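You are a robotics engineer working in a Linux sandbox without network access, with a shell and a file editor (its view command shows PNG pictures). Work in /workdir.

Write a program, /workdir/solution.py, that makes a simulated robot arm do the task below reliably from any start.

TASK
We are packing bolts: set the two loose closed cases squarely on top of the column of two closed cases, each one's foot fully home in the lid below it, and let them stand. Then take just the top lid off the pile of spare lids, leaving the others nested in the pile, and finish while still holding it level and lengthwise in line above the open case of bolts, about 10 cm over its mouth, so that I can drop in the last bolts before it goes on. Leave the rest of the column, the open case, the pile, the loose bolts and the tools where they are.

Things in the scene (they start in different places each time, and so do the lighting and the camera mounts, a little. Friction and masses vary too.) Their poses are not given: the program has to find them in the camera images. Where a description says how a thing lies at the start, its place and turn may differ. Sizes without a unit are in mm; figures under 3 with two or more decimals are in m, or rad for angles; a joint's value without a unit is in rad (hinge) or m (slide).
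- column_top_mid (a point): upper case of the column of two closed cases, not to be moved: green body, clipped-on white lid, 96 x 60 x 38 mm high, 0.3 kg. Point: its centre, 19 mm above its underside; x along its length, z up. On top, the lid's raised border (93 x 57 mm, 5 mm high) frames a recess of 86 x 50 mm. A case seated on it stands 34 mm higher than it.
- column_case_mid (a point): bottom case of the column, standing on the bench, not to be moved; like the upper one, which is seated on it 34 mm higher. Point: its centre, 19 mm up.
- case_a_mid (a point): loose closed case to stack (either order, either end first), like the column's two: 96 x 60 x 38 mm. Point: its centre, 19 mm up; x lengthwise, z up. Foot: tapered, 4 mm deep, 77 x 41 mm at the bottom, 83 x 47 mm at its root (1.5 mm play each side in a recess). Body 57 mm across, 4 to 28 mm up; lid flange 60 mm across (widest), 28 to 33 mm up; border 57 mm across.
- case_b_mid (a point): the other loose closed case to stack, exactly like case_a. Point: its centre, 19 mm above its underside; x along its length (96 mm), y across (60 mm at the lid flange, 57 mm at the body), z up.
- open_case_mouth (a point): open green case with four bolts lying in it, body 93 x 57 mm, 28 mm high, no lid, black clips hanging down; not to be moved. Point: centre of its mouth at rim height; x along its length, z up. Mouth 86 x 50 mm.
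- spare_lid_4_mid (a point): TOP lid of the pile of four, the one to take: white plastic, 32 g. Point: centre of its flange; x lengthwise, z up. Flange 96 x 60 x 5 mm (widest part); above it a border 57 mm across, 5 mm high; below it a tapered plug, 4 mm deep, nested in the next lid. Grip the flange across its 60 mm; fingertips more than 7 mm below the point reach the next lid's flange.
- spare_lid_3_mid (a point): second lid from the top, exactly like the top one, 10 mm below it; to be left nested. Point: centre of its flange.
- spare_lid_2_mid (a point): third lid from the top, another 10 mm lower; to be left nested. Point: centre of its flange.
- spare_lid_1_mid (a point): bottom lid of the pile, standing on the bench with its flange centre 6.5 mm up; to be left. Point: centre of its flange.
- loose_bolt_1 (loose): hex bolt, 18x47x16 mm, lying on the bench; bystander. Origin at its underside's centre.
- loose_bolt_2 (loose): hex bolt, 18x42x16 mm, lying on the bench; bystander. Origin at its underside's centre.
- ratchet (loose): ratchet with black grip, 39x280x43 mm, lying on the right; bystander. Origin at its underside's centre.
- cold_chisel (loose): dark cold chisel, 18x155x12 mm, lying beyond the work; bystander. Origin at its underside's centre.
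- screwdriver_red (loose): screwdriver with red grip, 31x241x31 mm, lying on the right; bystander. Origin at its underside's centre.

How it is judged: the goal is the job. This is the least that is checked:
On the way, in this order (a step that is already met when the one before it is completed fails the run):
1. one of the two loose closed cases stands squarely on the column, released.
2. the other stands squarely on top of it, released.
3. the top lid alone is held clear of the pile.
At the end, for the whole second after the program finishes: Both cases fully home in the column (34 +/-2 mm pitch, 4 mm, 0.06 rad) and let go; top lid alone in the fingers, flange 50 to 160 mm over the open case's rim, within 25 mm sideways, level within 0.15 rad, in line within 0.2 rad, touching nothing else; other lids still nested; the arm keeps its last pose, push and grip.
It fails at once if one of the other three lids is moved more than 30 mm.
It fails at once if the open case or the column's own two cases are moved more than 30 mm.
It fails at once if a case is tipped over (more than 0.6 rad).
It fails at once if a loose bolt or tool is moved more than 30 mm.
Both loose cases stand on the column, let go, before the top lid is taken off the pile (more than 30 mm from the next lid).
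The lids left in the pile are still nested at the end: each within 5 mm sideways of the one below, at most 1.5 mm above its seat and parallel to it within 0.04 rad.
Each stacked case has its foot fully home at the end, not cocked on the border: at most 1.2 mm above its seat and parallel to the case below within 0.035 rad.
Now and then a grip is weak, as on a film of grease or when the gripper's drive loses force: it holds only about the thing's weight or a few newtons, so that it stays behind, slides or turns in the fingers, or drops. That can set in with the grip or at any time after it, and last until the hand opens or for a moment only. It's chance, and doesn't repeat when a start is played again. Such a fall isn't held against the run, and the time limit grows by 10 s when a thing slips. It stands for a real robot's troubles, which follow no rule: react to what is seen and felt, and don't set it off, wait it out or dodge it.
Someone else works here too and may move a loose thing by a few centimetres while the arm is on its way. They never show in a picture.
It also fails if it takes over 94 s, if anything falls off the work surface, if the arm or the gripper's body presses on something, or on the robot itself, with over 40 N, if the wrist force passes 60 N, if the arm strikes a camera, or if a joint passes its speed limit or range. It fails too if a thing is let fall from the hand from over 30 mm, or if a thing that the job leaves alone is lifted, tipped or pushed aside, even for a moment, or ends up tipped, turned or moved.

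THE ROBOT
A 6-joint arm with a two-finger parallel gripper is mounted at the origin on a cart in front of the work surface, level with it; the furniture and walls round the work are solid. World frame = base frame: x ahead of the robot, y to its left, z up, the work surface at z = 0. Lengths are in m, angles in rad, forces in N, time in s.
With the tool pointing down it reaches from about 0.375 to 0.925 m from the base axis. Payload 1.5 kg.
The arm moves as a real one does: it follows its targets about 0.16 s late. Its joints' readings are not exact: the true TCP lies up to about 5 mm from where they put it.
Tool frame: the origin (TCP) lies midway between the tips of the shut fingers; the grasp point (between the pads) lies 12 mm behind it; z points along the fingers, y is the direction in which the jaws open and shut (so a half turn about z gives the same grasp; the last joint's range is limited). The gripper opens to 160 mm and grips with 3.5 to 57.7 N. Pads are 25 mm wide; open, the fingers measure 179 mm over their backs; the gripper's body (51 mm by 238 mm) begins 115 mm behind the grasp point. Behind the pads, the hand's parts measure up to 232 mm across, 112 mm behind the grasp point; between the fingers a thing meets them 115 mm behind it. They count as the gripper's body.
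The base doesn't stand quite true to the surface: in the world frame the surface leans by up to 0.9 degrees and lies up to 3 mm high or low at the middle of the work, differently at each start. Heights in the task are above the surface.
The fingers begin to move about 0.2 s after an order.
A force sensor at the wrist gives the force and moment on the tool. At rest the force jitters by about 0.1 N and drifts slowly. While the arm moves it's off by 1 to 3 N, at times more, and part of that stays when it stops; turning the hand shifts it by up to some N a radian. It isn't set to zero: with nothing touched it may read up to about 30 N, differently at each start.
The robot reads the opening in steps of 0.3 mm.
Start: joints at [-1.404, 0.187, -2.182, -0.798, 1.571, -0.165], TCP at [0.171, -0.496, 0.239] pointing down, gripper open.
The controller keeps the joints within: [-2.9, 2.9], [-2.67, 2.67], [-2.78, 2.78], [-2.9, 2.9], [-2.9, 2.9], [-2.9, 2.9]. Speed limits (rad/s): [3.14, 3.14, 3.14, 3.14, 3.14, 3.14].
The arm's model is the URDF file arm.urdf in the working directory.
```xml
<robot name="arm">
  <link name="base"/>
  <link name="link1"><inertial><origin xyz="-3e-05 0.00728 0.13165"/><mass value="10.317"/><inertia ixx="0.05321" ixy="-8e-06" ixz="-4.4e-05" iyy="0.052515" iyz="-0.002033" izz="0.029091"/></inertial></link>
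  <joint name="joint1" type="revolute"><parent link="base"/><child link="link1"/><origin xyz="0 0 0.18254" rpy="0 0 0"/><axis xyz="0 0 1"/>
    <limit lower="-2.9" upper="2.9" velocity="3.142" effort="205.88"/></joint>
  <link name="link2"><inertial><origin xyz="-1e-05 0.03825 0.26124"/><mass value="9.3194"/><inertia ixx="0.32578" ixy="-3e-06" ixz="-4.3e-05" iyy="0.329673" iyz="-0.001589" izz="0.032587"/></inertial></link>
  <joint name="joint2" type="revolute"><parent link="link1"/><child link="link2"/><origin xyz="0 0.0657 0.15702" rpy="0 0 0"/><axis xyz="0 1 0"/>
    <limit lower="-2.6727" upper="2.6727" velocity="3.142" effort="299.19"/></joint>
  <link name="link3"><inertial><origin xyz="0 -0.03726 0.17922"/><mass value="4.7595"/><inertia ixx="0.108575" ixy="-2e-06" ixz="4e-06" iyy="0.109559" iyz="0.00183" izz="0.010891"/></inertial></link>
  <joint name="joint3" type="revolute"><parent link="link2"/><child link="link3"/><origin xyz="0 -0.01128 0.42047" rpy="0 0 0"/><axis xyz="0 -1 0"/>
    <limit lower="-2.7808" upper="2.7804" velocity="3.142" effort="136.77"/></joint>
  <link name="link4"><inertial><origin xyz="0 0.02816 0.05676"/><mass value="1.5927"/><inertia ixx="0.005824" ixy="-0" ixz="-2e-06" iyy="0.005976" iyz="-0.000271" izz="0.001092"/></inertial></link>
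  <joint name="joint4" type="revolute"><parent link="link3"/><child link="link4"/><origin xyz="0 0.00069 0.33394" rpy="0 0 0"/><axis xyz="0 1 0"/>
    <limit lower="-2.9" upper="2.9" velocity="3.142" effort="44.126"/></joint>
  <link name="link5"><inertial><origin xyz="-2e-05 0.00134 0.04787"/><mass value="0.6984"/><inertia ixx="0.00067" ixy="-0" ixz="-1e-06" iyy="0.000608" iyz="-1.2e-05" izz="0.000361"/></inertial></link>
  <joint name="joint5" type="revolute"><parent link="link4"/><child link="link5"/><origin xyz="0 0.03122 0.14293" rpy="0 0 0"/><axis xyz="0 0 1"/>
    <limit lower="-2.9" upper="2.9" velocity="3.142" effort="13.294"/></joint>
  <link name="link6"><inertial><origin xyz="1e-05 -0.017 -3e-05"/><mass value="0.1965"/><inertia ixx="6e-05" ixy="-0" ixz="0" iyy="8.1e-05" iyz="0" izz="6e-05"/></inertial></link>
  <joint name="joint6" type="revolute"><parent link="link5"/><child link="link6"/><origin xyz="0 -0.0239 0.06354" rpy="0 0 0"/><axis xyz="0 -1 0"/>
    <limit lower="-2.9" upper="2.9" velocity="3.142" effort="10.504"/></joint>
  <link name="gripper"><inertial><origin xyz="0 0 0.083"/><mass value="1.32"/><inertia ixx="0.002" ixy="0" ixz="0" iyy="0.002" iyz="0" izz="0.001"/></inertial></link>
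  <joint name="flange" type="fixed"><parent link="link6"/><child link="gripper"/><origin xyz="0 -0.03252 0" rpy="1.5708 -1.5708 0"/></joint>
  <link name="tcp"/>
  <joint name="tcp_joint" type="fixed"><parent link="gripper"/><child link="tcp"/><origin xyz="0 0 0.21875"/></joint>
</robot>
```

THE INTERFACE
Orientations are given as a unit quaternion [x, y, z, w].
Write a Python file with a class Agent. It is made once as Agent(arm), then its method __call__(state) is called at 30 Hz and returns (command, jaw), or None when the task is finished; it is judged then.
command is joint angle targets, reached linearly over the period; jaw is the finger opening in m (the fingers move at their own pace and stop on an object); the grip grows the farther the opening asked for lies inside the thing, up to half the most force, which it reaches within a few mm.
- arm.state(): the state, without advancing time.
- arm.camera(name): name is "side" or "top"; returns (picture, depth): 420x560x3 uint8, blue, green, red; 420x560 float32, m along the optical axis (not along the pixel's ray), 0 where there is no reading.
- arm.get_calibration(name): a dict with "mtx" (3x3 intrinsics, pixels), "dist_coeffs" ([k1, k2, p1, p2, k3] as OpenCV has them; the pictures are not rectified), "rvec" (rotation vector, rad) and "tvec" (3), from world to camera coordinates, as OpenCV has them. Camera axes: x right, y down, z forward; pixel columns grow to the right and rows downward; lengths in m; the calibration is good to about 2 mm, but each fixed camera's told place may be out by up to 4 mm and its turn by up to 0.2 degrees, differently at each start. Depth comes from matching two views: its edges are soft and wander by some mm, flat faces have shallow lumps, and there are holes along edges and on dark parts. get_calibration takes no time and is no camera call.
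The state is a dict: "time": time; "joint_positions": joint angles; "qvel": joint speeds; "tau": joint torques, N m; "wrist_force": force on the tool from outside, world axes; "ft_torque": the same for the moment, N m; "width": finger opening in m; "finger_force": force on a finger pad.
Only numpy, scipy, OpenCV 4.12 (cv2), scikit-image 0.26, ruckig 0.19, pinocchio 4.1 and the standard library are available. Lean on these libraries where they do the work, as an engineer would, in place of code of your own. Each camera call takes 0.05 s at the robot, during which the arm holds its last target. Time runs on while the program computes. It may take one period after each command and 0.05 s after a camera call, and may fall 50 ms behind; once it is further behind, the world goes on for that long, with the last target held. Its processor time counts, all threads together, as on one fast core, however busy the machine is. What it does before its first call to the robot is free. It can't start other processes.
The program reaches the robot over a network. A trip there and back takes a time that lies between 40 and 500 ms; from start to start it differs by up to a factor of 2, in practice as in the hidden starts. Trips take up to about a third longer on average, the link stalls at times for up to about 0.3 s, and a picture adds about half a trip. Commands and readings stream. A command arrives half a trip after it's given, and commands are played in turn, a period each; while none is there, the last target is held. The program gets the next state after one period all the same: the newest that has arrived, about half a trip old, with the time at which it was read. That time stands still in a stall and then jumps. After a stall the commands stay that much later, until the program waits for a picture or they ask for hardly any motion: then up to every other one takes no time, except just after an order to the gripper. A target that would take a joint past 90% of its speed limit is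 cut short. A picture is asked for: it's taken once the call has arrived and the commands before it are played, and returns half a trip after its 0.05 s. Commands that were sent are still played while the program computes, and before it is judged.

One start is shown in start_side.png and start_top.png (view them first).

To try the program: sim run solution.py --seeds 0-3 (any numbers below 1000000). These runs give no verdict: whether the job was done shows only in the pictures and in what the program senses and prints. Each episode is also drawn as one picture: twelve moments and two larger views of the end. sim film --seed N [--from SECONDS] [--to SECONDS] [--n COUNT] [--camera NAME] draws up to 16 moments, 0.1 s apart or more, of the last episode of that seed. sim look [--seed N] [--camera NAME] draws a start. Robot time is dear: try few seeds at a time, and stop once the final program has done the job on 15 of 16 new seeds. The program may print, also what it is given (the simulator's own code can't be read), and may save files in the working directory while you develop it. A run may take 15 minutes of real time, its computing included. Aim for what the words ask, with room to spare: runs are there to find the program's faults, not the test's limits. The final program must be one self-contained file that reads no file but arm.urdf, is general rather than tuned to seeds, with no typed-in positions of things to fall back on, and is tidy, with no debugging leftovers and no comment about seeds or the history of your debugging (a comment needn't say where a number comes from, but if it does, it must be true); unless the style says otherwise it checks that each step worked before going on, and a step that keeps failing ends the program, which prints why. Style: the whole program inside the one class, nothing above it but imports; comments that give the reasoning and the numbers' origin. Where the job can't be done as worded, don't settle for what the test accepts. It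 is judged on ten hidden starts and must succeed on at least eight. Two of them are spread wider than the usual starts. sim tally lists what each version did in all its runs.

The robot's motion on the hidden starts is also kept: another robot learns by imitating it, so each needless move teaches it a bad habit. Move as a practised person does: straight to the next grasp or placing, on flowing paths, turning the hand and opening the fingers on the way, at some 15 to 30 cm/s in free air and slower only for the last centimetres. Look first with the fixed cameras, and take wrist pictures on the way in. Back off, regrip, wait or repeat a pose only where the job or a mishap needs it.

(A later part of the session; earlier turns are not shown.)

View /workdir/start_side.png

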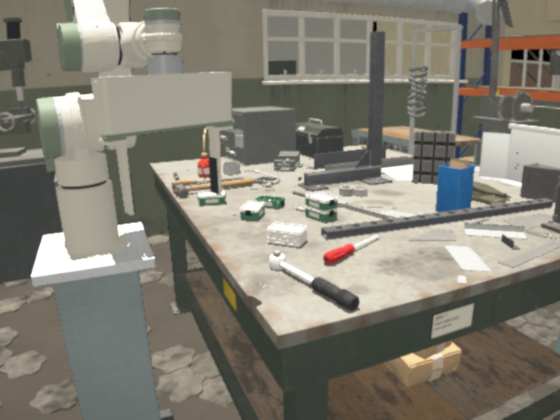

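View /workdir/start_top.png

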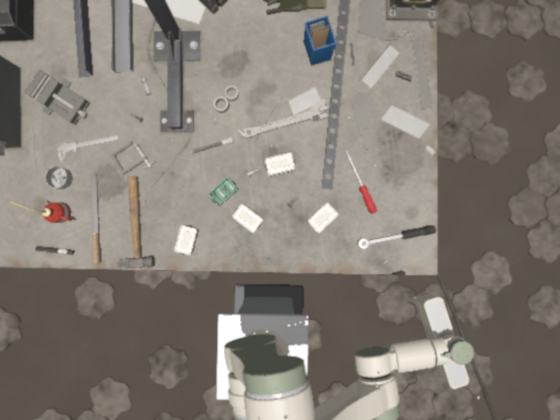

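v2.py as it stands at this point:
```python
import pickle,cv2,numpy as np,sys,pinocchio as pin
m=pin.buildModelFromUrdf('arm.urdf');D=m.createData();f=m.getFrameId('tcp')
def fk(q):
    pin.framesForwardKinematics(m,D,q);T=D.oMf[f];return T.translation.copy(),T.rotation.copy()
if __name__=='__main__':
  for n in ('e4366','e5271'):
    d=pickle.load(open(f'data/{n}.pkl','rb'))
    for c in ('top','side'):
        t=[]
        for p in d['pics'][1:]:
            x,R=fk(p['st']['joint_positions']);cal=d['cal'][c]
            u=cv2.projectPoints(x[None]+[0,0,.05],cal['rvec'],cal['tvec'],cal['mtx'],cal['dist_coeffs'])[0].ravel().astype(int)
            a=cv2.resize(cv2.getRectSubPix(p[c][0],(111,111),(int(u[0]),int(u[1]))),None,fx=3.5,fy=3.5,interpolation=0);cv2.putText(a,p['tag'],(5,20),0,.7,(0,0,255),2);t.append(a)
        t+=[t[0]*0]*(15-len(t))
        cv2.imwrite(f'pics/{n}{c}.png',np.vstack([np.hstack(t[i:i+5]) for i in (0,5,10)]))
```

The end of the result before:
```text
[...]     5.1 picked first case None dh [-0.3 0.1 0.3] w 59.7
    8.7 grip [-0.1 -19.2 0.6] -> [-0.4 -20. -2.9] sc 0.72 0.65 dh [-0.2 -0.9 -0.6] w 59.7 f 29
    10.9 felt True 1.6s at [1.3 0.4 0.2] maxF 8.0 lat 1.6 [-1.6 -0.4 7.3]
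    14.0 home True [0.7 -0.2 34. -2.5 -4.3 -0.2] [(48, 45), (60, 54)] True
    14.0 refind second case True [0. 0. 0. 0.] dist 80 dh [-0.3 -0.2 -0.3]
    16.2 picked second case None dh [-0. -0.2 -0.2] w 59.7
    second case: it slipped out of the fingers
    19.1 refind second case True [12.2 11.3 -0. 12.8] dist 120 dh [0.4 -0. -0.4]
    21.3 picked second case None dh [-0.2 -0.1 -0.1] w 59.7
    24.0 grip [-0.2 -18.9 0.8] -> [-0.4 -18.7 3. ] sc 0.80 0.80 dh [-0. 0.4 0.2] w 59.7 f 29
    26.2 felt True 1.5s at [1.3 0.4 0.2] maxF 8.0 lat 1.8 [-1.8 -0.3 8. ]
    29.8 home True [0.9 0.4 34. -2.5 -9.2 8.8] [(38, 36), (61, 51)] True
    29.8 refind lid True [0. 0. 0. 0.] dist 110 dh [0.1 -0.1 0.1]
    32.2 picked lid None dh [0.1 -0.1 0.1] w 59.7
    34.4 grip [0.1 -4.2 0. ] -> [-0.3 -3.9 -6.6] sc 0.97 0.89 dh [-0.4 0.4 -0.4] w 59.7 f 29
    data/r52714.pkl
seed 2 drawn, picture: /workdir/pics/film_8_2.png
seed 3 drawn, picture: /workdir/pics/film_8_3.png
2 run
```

View /workdir/pics/film_8_2.png

```bash
cd /workdir; sim tally; cat > l2.py <<'E'
from v2 import *
np.set_printoptions(linewidth=220,precision=1,suppress=True)
d=pickle.load(open(f'data/{sys.argv[1]}.pkl','rb'));a,b=float(sys.argv[2]),float(sys.argv[3]);k=int(sys.argv[4]);F0=None
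for i,(s,q,x,j,c) in enumerate(d['log']):
    if a<s['time']<b and i%k==0:
        if F0 is None:F0=s['wrist_force']
        p,R=fk(s['joint_positions'])
        print('%.2f'%s['time'],x[:3]*1e3,p*1e3,s['wrist_force']-F0,'j%.0f %.1f %.1f c%.0f'%(j*1e3,s['width']*1e3,s['finger_force'],c*1e3),'qv %.1f'%abs(s['qvel']).max())
E
(python l2.py r43661 8.7 12 2;echo; python l2.py r43661 15.8 19 2; echo;python l2.py r52714 15.3 18 2;echo; python l2.py r43661 26.5 28.3 1)| sed 's/\[ */[/g;s/  */ /g'
```

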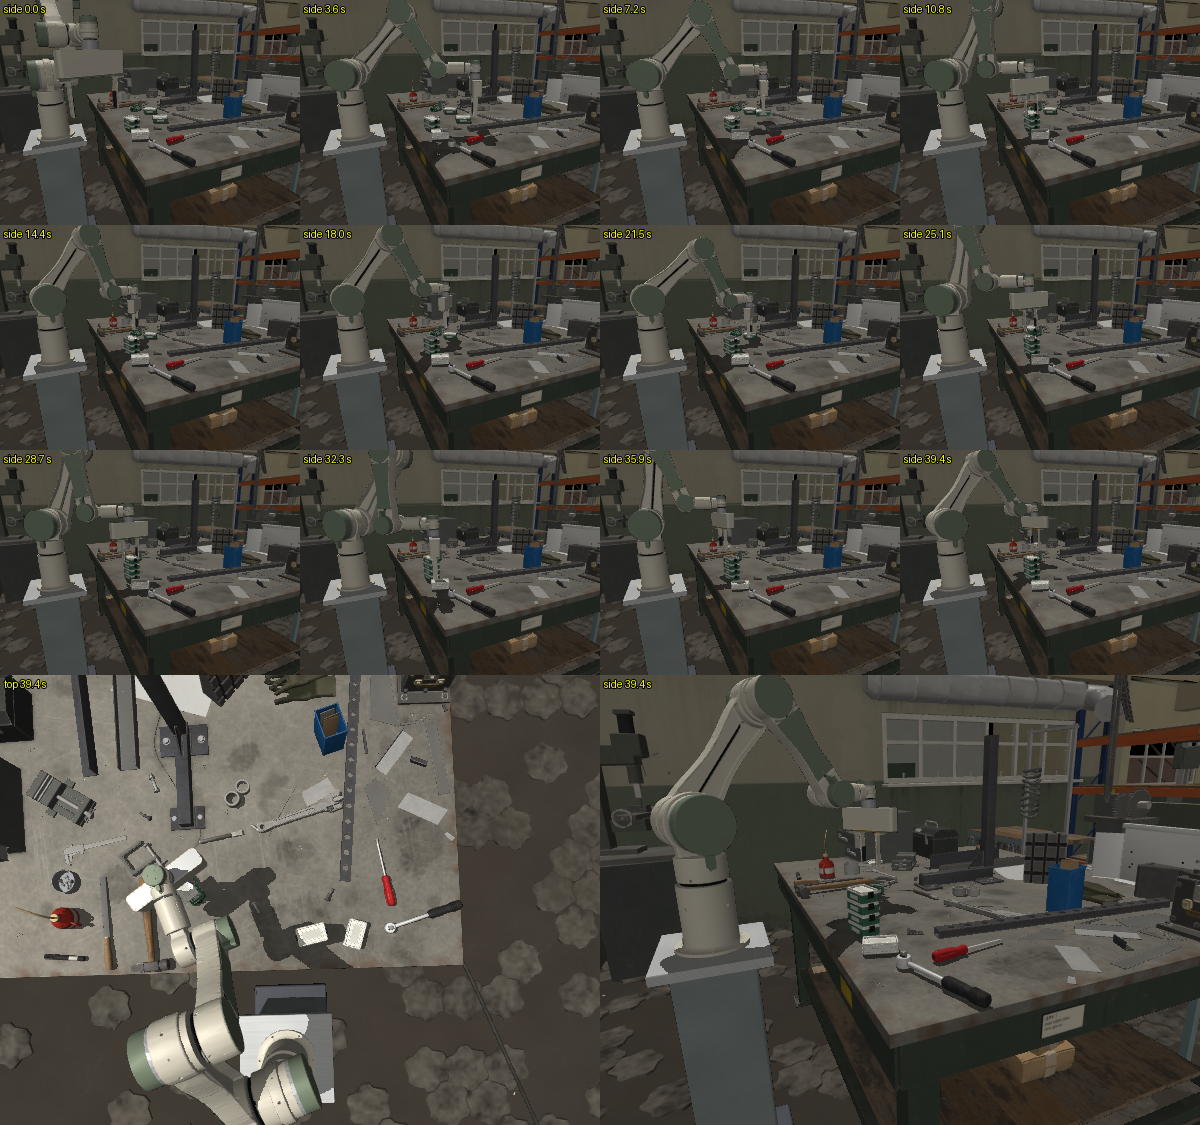

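```text
version 1, grab.py: 4 runs, on seeds 0-3; peak wrist force 1 N, highest fall 0 mm, largest shift of a thing to be left alone 0 mm
version 2, explore.py: 2 runs, on seeds 2-3; peak wrist force 11 N, highest fall 0 mm, largest shift of a thing to be left alone 2 mm
version 3, dev.py: 2 runs, on seeds 2-3; peak wrist force 16 N, highest fall 0 mm, largest shift of a thing to be left alone 0 mm
The program as it stands hasn't run.
9.05 [422.9 -95.5 115.1] [423. -95.4 115.3] [0. 0. 0.] j45 59.7 28.8 c0 qv 0.0
9.11 [422.9 -95.5 115.1] [423. -95.4 115.2] [-0.3 0.4 0. ] j45 59.7 28.8 c0 qv 0.0
9.18 [422.8 -95.5 114.6] [422.9 -95.4 115.2] [-0.1 0.2 -0. ] j45 59.7 28.8 c0 qv 0.0
9.25 [422.8 -95.4 112.8] [422.9 -95.4 115.1] [-0.1 0.1 -0. ] j45 59.7 28.8 c0 qv 0.0
9.32 [422.7 -95.4 109.4] [422.9 -95.5 115.1] [-0.4 0.1 0. ] j45 59.7 28.8 c0 qv 0.0
9.38 [422.6 -95.4 105.1] [423.1 -95.5 115. ] [-0.3 0.2 0.3] j45 59.7 28.8 c0 qv 0.1
9.45 [422.5 -95.4 100.9] [423.5 -95.7 114.2] [-0.3 0.3 0.7] j45 59.7 28.8 c0 qv 0.2
9.52 [422.4 -95.4 97.7] [423.6 -95.8 111.8] [-0.5 -0.3 0.7] j45 59.7 28.8 c0 qv 0.2
9.58 [422.4 -95.4 96. ] [423.1 -95.7 108.2] [-0.1 0. 0.2] j45 59.7 28.8 c0 qv 0.3
9.62 [422.4 -95.4 95.7] [422.9 -95.7 106.1] [-0.5 0.2 0.1] j45 59.7 28.8 c0 qv 0.3
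9.62 [422.4 -95.4 95.4] [422.9 -95.7 106.1] [-0.5 0.2 0.1] j45 59.7 28.8 c0 qv 0.3
9.78 [422.4 -95.4 95. ] [421.5 -95.3 96.8] [-0.8 0.1 -0.7] j45 59.7 28.8 c1 qv 0.1
9.85 [422.4 -95.4 94.5] [421.5 -95.3 95.6] [-0.7 0.3 -0.4] j45 59.7 28.8 c0 qv 0.1
9.92 [422.4 -95.4 94. ] [422.2 -95.6 95.7] [-0.5 -0.1 -0.1] j45 59.7 28.8 c0 qv 0.1
9.98 [422.4 -95.4 93.6] [422.6 -95.8 95.9] [-0.6 0.2 0.2] j45 59.7 28.8 c0 qv 0.0
10.05 [422.4 -95.4 93.1] [422.7 -95.9 95.6] [-0.4 0.1 0.4] j45 59.7 28.8 c0 qv 0.0
10.12 [422.4 -95.4 92.6] [422.6 -95.8 95.2] [-0.3 0. -0.3] j45 59.7 28.8 c0 qv 0.0
10.18 [422.4 -95.4 92.2] [422.5 -95.8 94.6] [-0.7 -0.2 -0. ] j45 59.7 28.8 c0 qv 0.0
10.25 [422.4 -95.4 91.7] [422.5 -95.8 94.1] [-0.4 -0.2 -0.2] j45 59.7 28.8 c0 qv 0.0
10.32 [422.4 -95.4 91.2] [422.5 -95.8 93.5] [-0.2 0.2 -0.5] j45 59.7 28.8 c0 qv 0.0
10.38 [422.4 -95.4 90.8] [422.4 -95.7 93. ] [-0.5 0.6 0.2] j45 59.7 28.8 c0 qv 0.0
10.45 [422.4 -95.4 90.3] [422.4 -95.6 92.5] [-0.5 0.2 -0.1] j45 59.7 28.8 c0 qv 0.0
10.52 [422.4 -95.4 89.8] [422.4 -95.5 92. ] [-0.3 0.2 -0.2] j45 59.7 28.8 c0 qv 0.0
10.58 [422.4 -95.4 89.4] [422.4 -95.5 91.5] [-0.1 -0.2 -0.1] j45 59.7 28.8 c0 qv 0.0
10.65 [422.4 -95.4 88.9] [422.4 -95.5 91. ] [-0.3 0.2 -0.1] j45 59.7 28.8 c0 qv 0.0
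10.72 [422.4 -95.4 88.4] [422.4 -95.5 90.6] [-0.1 0.6 -0. ] j45 59.7 28.8 c0 qv 0.0
10.78 [422.4 -95.4 88. ] [422.4 -95.4 90.1] [-0.3 0.4 0.1] j45 59.7 28.8 c0 qv 0.0
10.84 [422.4 -95.4 87.5] [422.4 -95.4 89.7] [-0.5 -0.1 0. ] j45 59.7 28.8 c0 qv 0.0
10.91 [422.4 -95.4 87. ] [422.4 -95.4 89.2] [-0.3 -0.2 0. ] j45 59.7 28.8 c0 qv 0.0
10.98 [422.4 -95.4 86.6] [422.4 -95.4 88.7] [-0.2 0.2 0. ] j45 59.7 28.8 c0 qv 0.0
11.05 [422.4 -95.4 86.1] [422.6 -95.5 88.4] [-0.7 0. 1.9] j45 59.7 28.8 c0 qv 0.0
11.12 [422.3 -95.4 87.5] [422.9 -95.6 88.2] [-1.5 0.4 4.5] j45 59.7 28.8 c0 qv 0.1
11.18 [422.3 -95.4 87.5] [423.4 -95.8 88.2] [-1.9 0.7 8.5] j45 59.7 28.8 c0 qv 0.1
11.25 [422.2 -95.4 87.8] [423.8 -96. 88.1] [-3.6 1.7 13.4] j45 59.7 28.8 c0 qv 0.0
11.32 [422. -95.3 88.1] [423.9 -96. 88.1] [-2.5 1.4 12.6] j45 59.7 28.8 c0 qv 0.0
11.38 [422. -95.3 88.4] [423.9 -96. 88.2] [-0.2 -0. 7.1] j45 59.7 28.8 c0 qv 0.0
11.45 [422. -95.3 88.4] [423.7 -95.9 88.2] [0.5 -0.6 4.9] j80 59.7 28.8 c0 qv 0.0
11.52 [422. -95.3 88.4] [423.2 -95.6 88.2] [0.7 -0.4 4.1] j80 59.7 28.8 c0 qv 0.0
11.58 [422. -95.3 88.4] [422.6 -95.4 88.2] [0.5 -0.2 3.2] j80 59.7 28.8 c0 qv 0.0
11.65 [422. -95.3 88.4] [422.2 -95.2 88.3] [0. -0.2 3.5] j80 59.7 28.8 c0 qv 0.0
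11.72 [422. -95.3 88.4] [422. -95.2 88.3] [0.8 0.4 2.8] j80 60.0 6.8 c0 qv 0.0
11.78 [422. -95.3 88.4] [421.5 -95.3 88.1] [-0.3 0.3 3.1] j80 67.9 0.0 c0 qv 0.0
11.85 [422. -95.3 88.6] [421.5 -95.3 88.1] [-0.1 0.1 3.4] j80 76.7 0.0 c0 qv 0.0
11.92 [421.9 -95.3 89.6] [421.5 -95.3 88.2] [-0.4 0.4 3.3] j80 79.2 0.0 c0 qv 0.0
11.98 [421.9 -95.3 92.4] [421.6 -95.3 88.2] [-0.2 0.2 3.2] j80 79.8 0.0 c0 qv 0.0

15.85 [656. 183.5 23.6] [648.9 180.1 44.6] [0. 0. 0.] j80 80.1 0.0 c0 qv 0.4
15.91 [656. 183.5 22.8] [652. 181.4 36.6] [-0.8 0.1 -1. ] j80 80.1 0.0 c0 qv 0.3
15.98 [656. 183.5 22.7] [652.2 181.9 28.2] [-1.8 -1.5 -1.6] j80 80.1 0.0 c0 qv 0.2
16.05 [656. 183.5 22.7] [652.2 182.2 23.9] [-2.7 -1.1 -1.5] j80 80.1 0.0 c0 qv 0.1
16.12 [656. 183.5 22.7] [653.4 182.5 22.7] [-2.7 -1.1 -0.9] j45 80.1 0.0 c0 qv 0.0
16.32 [656. 183.5 22.7] [656.2 183.3 23.9] [-1.8 -1.2 -0.5] j45 80.1 0.0 c0 qv 0.0
16.39 [656. 183.5 22.7] [656.1 183.4 23.7] [-2.2 -1.5 -0.6] j45 79.8 0.0 c0 qv 0.0
16.45 [656. 183.5 22.7] [656.1 183.4 23.4] [-2.2 -1.3 -0.9] j45 73.0 0.0 c0 qv 0.0
16.52 [656. 183.5 22.7] [656.1 183.4 23.2] [-3. 0.2 0.4] j45 61.1 1.3 c0 qv 0.1
16.59 [656. 183.5 22.7] [656.1 183.2 23.2] [-3.1 -1.7 1.2] j45 59.7 28.8 c13 qv 0.0
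16.79 [656. 183.5 23.2] [656.3 183.4 23.1] [-3.1 -2. 1.5] j45 59.7 28.8 c0 qv 0.0
16.79 [656. 183.4 25. ] [656.3 183.4 23.1] [-3.1 -2. 1.5] j45 59.7 28.8 c0 qv 0.0
16.79 [656. 183.4 29.1] [656.3 183.4 23.1] [-3.1 -2. 1.5] j45 59.7 28.8 c0 qv 0.0
16.99 [656. 183.3 35.7] [656.4 183.4 23.1] [-3.1 -2. 1.8] j45 59.7 28.8 c0 qv 0.0
17.06 [656. 183.3 44.3] [656.4 183.4 23.1] [-2.9 -2.2 1.6] j45 59.7 28.8 c1 qv 0.0
17.12 [655.9 183.1 53.9] [656.4 183.4 23.1] [-1.9 -2. -0. ] j45 59.7 28.8 c0 qv 0.0
17.19 [655.1 182.5 63.9] [655.5 183.5 23.1] [-1.9 -1.4 -3.3] j45 59.7 28.8 c0 qv 0.1
17.19 [652.6 180.7 73.5] [655.5 183.5 23.1] [-1.9 -1.4 -3.3] j45 59.7 28.8 c0 qv 0.1
17.32 [647.3 177.1 82.2] [654. 183.3 30.3] [-2.6 -0.7 -4.1] j45 59.7 28.8 c0 qv 0.2
17.39 [638.8 171.2 89.3] [655. 183.4 38.9] [-3.5 -0.1 -1.4] j45 56.6 23.9 c0 qv 0.3
17.46 [629.3 164.4 93.9] [656.4 183.7 49.5] [-2.2 -1.4 -2.3] j45 49.5 0.0 c0 qv 0.3
17.52 [620.9 158.5 97. ] [656.9 183.7 60.6] [-2.1 -0.5 -0.3] j45 46.1 0.0 c0 qv 0.3
17.59 [615.1 154.2 98.8] [655.2 183.2 70.7] [-0.4 -0.3 -0.3] j45 45.3 0.0 c0 qv 0.4
17.65 [612.5 152.3 99.6] [652. 181.2 78.9] [-1.5 -0.8 0.1] j45 45.0 0.0 c0 qv 0.4
17.73 [612.5 152.3 99.6] [645.1 176.1 88.2] [-1.7 -1.2 -0.3] j80 45.0 0.0 c0 qv 0.4
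17.79 [612.5 152.3 99.6] [636.3 170.2 93.9] [-2.6 -1.6 -0.4] j80 45.0 0.0 c0 qv 0.5
17.86 [612.5 152.3 99.6] [627.7 164. 97.8] [-3.5 -1. 0.5] j80 45.0 0.0 c0 qv 0.4
17.93 [612.5 152.3 99.6] [620.7 159. 100.3] [-3.8 -2. -0.4] j80 45.0 0.0 c0 qv 0.3
17.99 [612.5 152.3 99.6] [616.5 155.9 101.7] [-3.5 -1.9 0.1] j80 45.0 0.0 c0 qv 0.1
18.06 [612.5 152.3 99.6] [614.8 154.4 101.7] [-2.6 -1.4 -0.2] j80 45.0 0.0 c0 qv 0.1
18.12 [612.5 152.3 99.6] [613.9 153.6 101. ] [-2.3 -1. -0.7] j80 49.5 0.0 c0 qv 0.0
18.19 [612.5 152.3 99.6] [613.6 153.3 100.8] [-1.9 -1.3 -0.6] j80 60.6 0.0 c0 qv 0.0
18.26 [612.4 152.3 99.6] [613.6 153.1 100.8] [-1.7 -0.8 0.1] j80 73.0 0.0 c8 qv 0.0
18.32 [608.6 151.5 99.5] [613.2 152.9 100.3] [-2.1 -0.9 -0.2] j80 78.4 0.0 c0 qv 0.0
18.39 [594.8 148.5 99.3] [612.9 152.7 100. ] [-2.3 -0.8 -0.7] j80 79.5 0.0 c1 qv 0.0
18.45 [565.5 142.6 98.7] [612.7 152.6 99.8] [-2.2 -0.9 -0.5] j80 79.8 0.0 c0 qv 0.0
18.52 [519.9 133.9 97.7] [612.7 152.5 99.7] [-2.3 -0.6 -0.7] j80 80.1 0.0 c0 qv 0.0
18.59 [466.5 125.3 96.3] [611.8 152.2 99.6] [-0.7 -0.4 -0.8] j80 80.1 0.0 c0 qv 0.1
18.66 [419.2 120.7 94.6] [606.2 150.7 99.4] [1. -0.9 -0.6] j80 80.1 0.0 c0 qv 0.5
18.72 [389.3 123. 92.8] [594.3 148. 99.8] [2.9 0.3 -0.8] j80 80.1 0.0 c0 qv 1.0
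18.79 [382.7 133.2 90.9] [564.3 141.5 99.9] [3.4 0.7 0.5] j80 80.1 0.0 c0 qv 1.7
18.86 [399.3 150.6 89.1] [523.1 133.9 98.7] [1.1 -0.5 -0.8] j80 80.1 0.0 c0 qv 2.2
18.93 [432.8 172.3 87.4] [474.5 127. 95.9] [-3.7 -2.3 -1.7] j80 80.1 0.0 c0 qv 2.1
18.97 [472.2 193.7 86.1] [445.4 124.5 93.9] [-5.8 -1.8 -1.8] j80 80.1 0.0 c0 qv 1.9
18.97 [505. 210.2 85.3] [445.4 124.5 93.9] [-5.8 -1.8 -1.8] j80 80.1 0.0 c0 qv 1.9
18.97 [525. 219.9 84.8] [445.4 124.5 93.9] [-5.8 -1.8 -1.8] j80 80.1 0.0 c0 qv 1.9

15.37 [463.5 299.9 18.2] [462.6 299.4 36.9] [0. 0. 0.] j80 80.1 0.0 c0 qv 0.2
15.43 [463.5 299.9 18.2] [463.1 299.5 30.8] [-0.4 -0.5 -1.2] j80 80.1 0.0 c0 qv 0.3
15.49 [463.5 299.9 18.2] [462.6 299.3 25.2] [-0.5 -0.5 -1.9] j80 80.1 0.0 c0 qv 0.2
15.57 [463.5 299.9 18.2] [462. 299. 20.1] [-0.9 -0.9 -2.3] j45 80.1 0.0 c0 qv 0.1
15.81 [463.5 299.9 18.2] [463.7 299.9 18.7] [-0.4 -0.6 -1.1] j45 80.1 0.0 c0 qv 0.0
15.88 [463.5 299.9 18.2] [463.7 299.9 18.7] [-0.4 -0.8 -1.4] j45 79.2 0.0 c0 qv 0.0
15.94 [463.5 299.9 18.2] [463.8 299.9 18.7] [-0.4 -0.6 -1.4] j45 70.5 0.0 c0 qv 0.0
16.01 [463.5 299.9 18.2] [463.7 300. 18.7] [-0.7 -0.3 -0.6] j45 59.7 28.9 c0 qv 0.0
16.24 [463.5 299.9 18.4] [463.8 300.1 18.5] [-0.3 -0.5 -0.4] j45 60.0 11.3 c0 qv 0.0
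16.31 [463.5 299.9 19.4] [463.8 300.1 18.5] [-0.6 -0.5 -0.2] j45 60.0 10.4 c0 qv 0.0
16.38 [463.5 299.9 22.2] [463.8 300.1 18.4] [-0.5 -0.6 -0.4] j45 60.0 10.3 c0 qv 0.0
16.44 [463.4 299.9 27.6] [463.8 300.1 18.4] [-0.4 -0.4 -0.5] j45 60.0 10.3 c0 qv 0.0
16.50 [463.3 299.9 35.3] [463.7 300.1 18.4] [-0. -0.2 -1.3] j45 60.0 10.3 c0 qv 0.0
16.57 [463.2 299.8 44.6] [463. 299.7 18.9] [-0.5 -0.5 -3. ] j45 60.0 10.3 c0 qv 0.1
16.65 [462.7 299.5 54.4] [462.7 299.6 22.8] [-1.2 -0.6 -3. ] j45 60.0 10.3 c0 qv 0.2
16.71 [460.6 297.6 64.3] [462.6 299.6 28.1] [-0.8 -1.4 -2.6] j45 60.0 10.3 c0 qv 0.3
16.77 [455.8 293. 73.6] [463. 299.7 36.2] [-0. -2.2 -2.7] j45 56.6 10.3 c0 qv 0.4
16.84 [449. 286.3 80.3] [463.5 299.9 45.3] [0.5 0.5 -2.4] j45 48.7 0.0 c0 qv 0.4
16.91 [442.6 279.7 84.5] [462.8 299.7 54.9] [-0.6 1.2 -1.6] j45 45.8 0.0 c0 qv 0.5
16.97 [438. 274.8 86.8] [460.9 298.5 63.7] [-0.3 1.1 -0.7] j45 45.3 0.0 c0 qv 0.5
17.03 [436. 272.5 87.8] [457.1 294.8 73.2] [-0.1 0.5 0.2] j45 45.0 0.0 c0 qv 0.4
17.11 [436. 272.5 87.8] [450.7 288.4 81.2] [0.1 -0.2 0.6] j80 45.0 0.0 c0 qv 0.4
17.17 [436. 272.5 87.8] [445. 282.9 84.8] [-0.7 -0.3 -2. ] j80 45.0 0.0 c0 qv 0.3
17.24 [436. 272.5 87.8] [439.5 277.5 87.4] [-1.7 -1.6 -1.5] j80 45.0 0.0 c0 qv 0.2
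17.31 [436. 272.5 87.8] [437.3 274.9 88.1] [-0.9 -0.9 -1.4] j80 45.0 0.0 c0 qv 0.1
17.38 [436. 272.5 87.8] [436.7 273.8 88. ] [-0.7 -0.8 -1.3] j80 45.0 0.0 c0 qv 0.0
17.45 [436. 272.5 87.8] [436.6 273.3 87.8] [-0.8 -0.5 -1.6] j80 50.7 0.0 c0 qv 0.0
17.51 [436. 272.5 87.8] [436.5 273.2 87.9] [-0.8 -0.4 -1.3] j80 60.6 0.0 c0 qv 0.0
17.57 [435.9 272.5 87.8] [436.3 273. 87.7] [-1. -0.2 -1.4] j80 73.0 0.0 c6 qv 0.0
17.64 [434.9 272. 87.7] [436.2 272.8 87.7] [-0.8 -0.1 -1.4] j80 78.4 0.0 c0 qv 0.0
17.71 [430.9 270.2 87.5] [436.1 272.7 87.6] [-0.7 -0.2 -1.4] j80 79.5 0.0 c0 qv 0.0
17.77 [422.3 266.3 87.1] [436. 272.7 87.6] [-0.6 -0.1 -1.3] j80 79.8 0.0 c0 qv 0.0
17.84 [408.5 260.2 86.5] [435.8 272.5 87.6] [-0.4 0.2 -1.3] j80 80.1 0.0 c0 qv 0.0
17.91 [391. 253. 85.5] [434.3 271.7 87.7] [-0.4 0.2 -1.8] j80 80.1 0.0 c0 qv 0.1
17.98 [373.1 246.4 84.4] [430.1 269.8 87.9] [1.1 0.5 -1.2] j80 80.1 0.0 c0 qv 0.3

26.54 [421.4 -95.8 125.6] [421.8 -96.2 127.9] [0. 0. 0.] j45 59.7 28.8 c0 qv 0.0
26.58 [421.4 -95.8 125.3] [421.7 -96.1 127.7] [-0.1 -0.2 0.1] j45 59.7 28.8 c0 qv 0.0
26.62 [421.4 -95.8 125.1] [421.7 -96. 127.6] [0. -0.1 0.1] j45 59.7 28.8 c0 qv 0.0
26.65 [421.4 -95.8 124.9] [421.6 -96. 127.6] [0. -0.2 0.3] j45 59.7 28.8 c0 qv 0.0
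26.68 [421.4 -95.8 124.6] [421.7 -96. 127.5] [-0.1 -0.1 0.6] j45 59.7 28.8 c0 qv 0.0
26.72 [421.4 -95.8 124.4] [421.8 -96. 127.5] [0.1 -0.2 0.5] j45 59.7 28.8 c0 qv 0.0
26.75 [421.4 -95.8 124.2] [421.8 -96. 127.3] [0.2 -0.3 0.7] j45 59.7 28.8 c0 qv 0.0
26.78 [421.4 -95.8 123.9] [421.8 -96. 127.1] [0.1 -0.3 0.6] j45 59.7 28.8 c0 qv 0.0
26.82 [421.4 -95.8 123.7] [421.7 -96. 126.8] [-0.2 -0.1 0.7] j45 59.7 28.8 c0 qv 0.0
26.85 [421.4 -95.8 123.5] [421.6 -95.9 126.5] [0.3 -0.2 0.6] j45 59.7 28.8 c1 qv 0.0
26.88 [421.4 -95.8 123.2] [421.6 -95.9 126.2] [0. -0.3 0.6] j45 59.7 28.8 c0 qv 0.0
26.92 [421.4 -95.8 123. ] [421.5 -95.9 125.9] [-0.2 -0. 0.5] j45 59.7 28.8 c0 qv 0.0
26.95 [421.4 -95.8 122.8] [421.5 -95.9 125.6] [-0.1 -0. 0.5] j45 59.7 28.8 c0 qv 0.0
26.98 [421.4 -95.8 122.5] [421.5 -95.9 125.4] [-0.1 0.3 0.3] j45 59.7 28.8 c0 qv 0.0
27.01 [421.4 -95.8 122.3] [421.5 -95.9 125.2] [0. 0.4 0.3] j45 59.7 28.8 c0 qv 0.0
27.05 [421.4 -95.8 122.1] [421.5 -95.9 124.9] [0.2 0.1 0.4] j45 59.7 28.8 c0 qv 0.0
27.08 [421.4 -95.8 121.8] [421.5 -95.9 124.7] [0.1 0.3 0.3] j45 59.7 28.8 c0 qv 0.0
27.12 [421.4 -95.8 121.6] [421.5 -95.9 124.4] [-0.1 0.1 0.4] j45 59.7 28.8 c0 qv 0.0
27.15 [421.4 -95.8 121.4] [421.5 -95.9 124.2] [0.2 0. 0.2] j45 59.7 28.8 c0 qv 0.0
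27.18 [421.4 -95.8 121.1] [421.5 -95.9 123.9] [0.2 0.3 0.5] j45 59.7 28.8 c0 qv 0.0
27.22 [421.4 -95.8 120.9] [421.5 -95.9 123.7] [0.3 0.3 0.1] j45 59.7 28.8 c0 qv 0.0
27.25 [421.4 -95.8 120.7] [421.5 -95.9 123.5] [0.4 0.1 0.5] j45 59.7 28.8 c0 qv 0.0
27.27 [421.4 -95.8 120.4] [421.5 -95.9 123.3] [0.1 0.1 0.4] j45 59.7 28.8 c0 qv 0.0
27.32 [421.4 -95.8 120.2] [421.5 -95.9 123. ] [0.3 0.2 0.6] j45 59.7 28.8 c1 qv 0.0
27.35 [421.4 -95.8 120. ] [421.5 -95.9 122.8] [0.1 0.2 0.1] j45 59.7 28.8 c0 qv 0.0
27.38 [421.4 -95.8 119.7] [421.5 -95.9 122.6] [-0.1 0.4 0.2] j45 59.7 28.8 c0 qv 0.0
27.42 [421.4 -95.8 119.5] [421.5 -95.9 122.3] [-0.4 0.3 0.3] j45 59.7 28.8 c0 qv 0.0
27.45 [421.4 -95.8 119.3] [421.5 -95.9 122.1] [-0. 0.2 0.4] j45 59.7 28.8 c0 qv 0.0
27.48 [421.4 -95.8 119. ] [421.5 -95.9 121.9] [0.2 0.1 0.4] j45 59.7 28.8 c0 qv 0.0
27.52 [421.4 -95.8 118.8] [421.5 -95.9 121.6] [0.3 0.2 0.5] j45 59.7 28.8 c0 qv 0.0
27.55 [421.4 -95.8 118.6] [421.5 -95.9 121.4] [-0.3 -0.1 1.5] j45 59.7 28.8 c0 qv 0.0
27.58 [421.4 -95.8 118.3] [421.6 -96. 121.3] [-0.3 -0. 1.9] j45 59.7 28.8 c0 qv 0.0
27.62 [421.4 -95.9 120.4] [421.7 -96. 121.2] [-0.6 0. 3.1] j45 59.7 28.8 c0 qv 0.0
27.65 [421.4 -95.9 120.4] [421.8 -96.1 121. ] [-0.9 0.1 4.4] j45 59.7 28.8 c0 qv 0.0
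27.68 [421.4 -95.9 120.4] [422. -96.2 121. ] [-0.9 0.7 6.9] j45 59.7 28.8 c0 qv 0.0
27.72 [421.4 -95.8 120.4] [422.3 -96.3 121. ] [-1.3 1.1 8.8] j45 59.7 28.8 c0 qv 0.1
27.75 [421.4 -95.8 120.5] [422.5 -96.4 121. ] [-2. 1.6 11.2] j45 59.7 28.8 c0 qv 0.1
27.78 [421.3 -95.8 120.6] [422.7 -96.5 121. ] [-2.5 1.4 13.4] j45 59.7 28.8 c0 qv 0.1
27.82 [421.3 -95.8 120.6] [422.9 -96.6 121. ] [-2.8 1.7 15.1] j80 59.7 28.8 c0 qv 0.1
27.85 [421.3 -95.8 120.6] [423.1 -96.8 121. ] [-3.5 1.7 16.7] j80 59.7 28.8 c0 qv 0.1
27.88 [421.3 -95.8 120.6] [423.4 -96.9 121. ] [-4.2 2.1 19. ] j80 59.7 28.8 c0 qv 0.0
27.92 [421.3 -95.8 120.6] [423.4 -96.9 120.9] [-5. 2.8 21.5] j80 59.7 28.8 c0 qv 0.0
27.95 [421.3 -95.8 120.6] [423.4 -96.9 121. ] [-3. 1.8 16. ] j80 59.7 28.8 c0 qv 0.0
27.98 [421.3 -95.8 120.6] [423.3 -96.8 121. ] [-0.3 0.6 11.4] j80 59.7 28.8 c0 qv 0.1
28.02 [421.3 -95.8 120.6] [423.2 -96.8 121.1] [1.5 -0.4 7.1] j80 59.7 28.8 c0 qv 0.0
28.05 [421.3 -95.8 120.6] [422.9 -96.6 121.1] [1. -0.8 6. ] j80 59.7 28.8 c0 qv 0.0
28.08 [421.3 -95.8 120.6] [422.6 -96.4 121. ] [1.1 -0.1 6.4] j80 59.7 28.8 c0 qv 0.0
28.12 [421.3 -95.8 120.6] [422.5 -96.3 121. ] [1.3 -0.3 5.9] j80 59.7 28.8 c0 qv 0.0
28.15 [421.3 -95.8 120.6] [422.4 -96.3 121. ] [1.5 -0.3 6.1] j80 59.7 28.8 c0 qv 0.0
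28.18 [421.3 -95.8 120.6] [422.2 -96.2 121. ] [1. 0.2 5.6] j80 60.3 0.0 c0 qv 0.0
28.22 [421.3 -95.8 120.6] [421.6 -96. 120.6] [0.2 -0.2 4.7] j80 64.0 0.0 c0 qv 0.0
28.25 [421.3 -95.8 120.6] [421.1 -95.8 120.2] [0. 0. 3.8] j80 69.3 0.0 c24 qv 0.0
28.28 [421.3 -95.8 120.8] [421.2 -95.8 120.3] [-0. 0.2 4.3] j80 74.4 0.0 c0 qv 0.0
```

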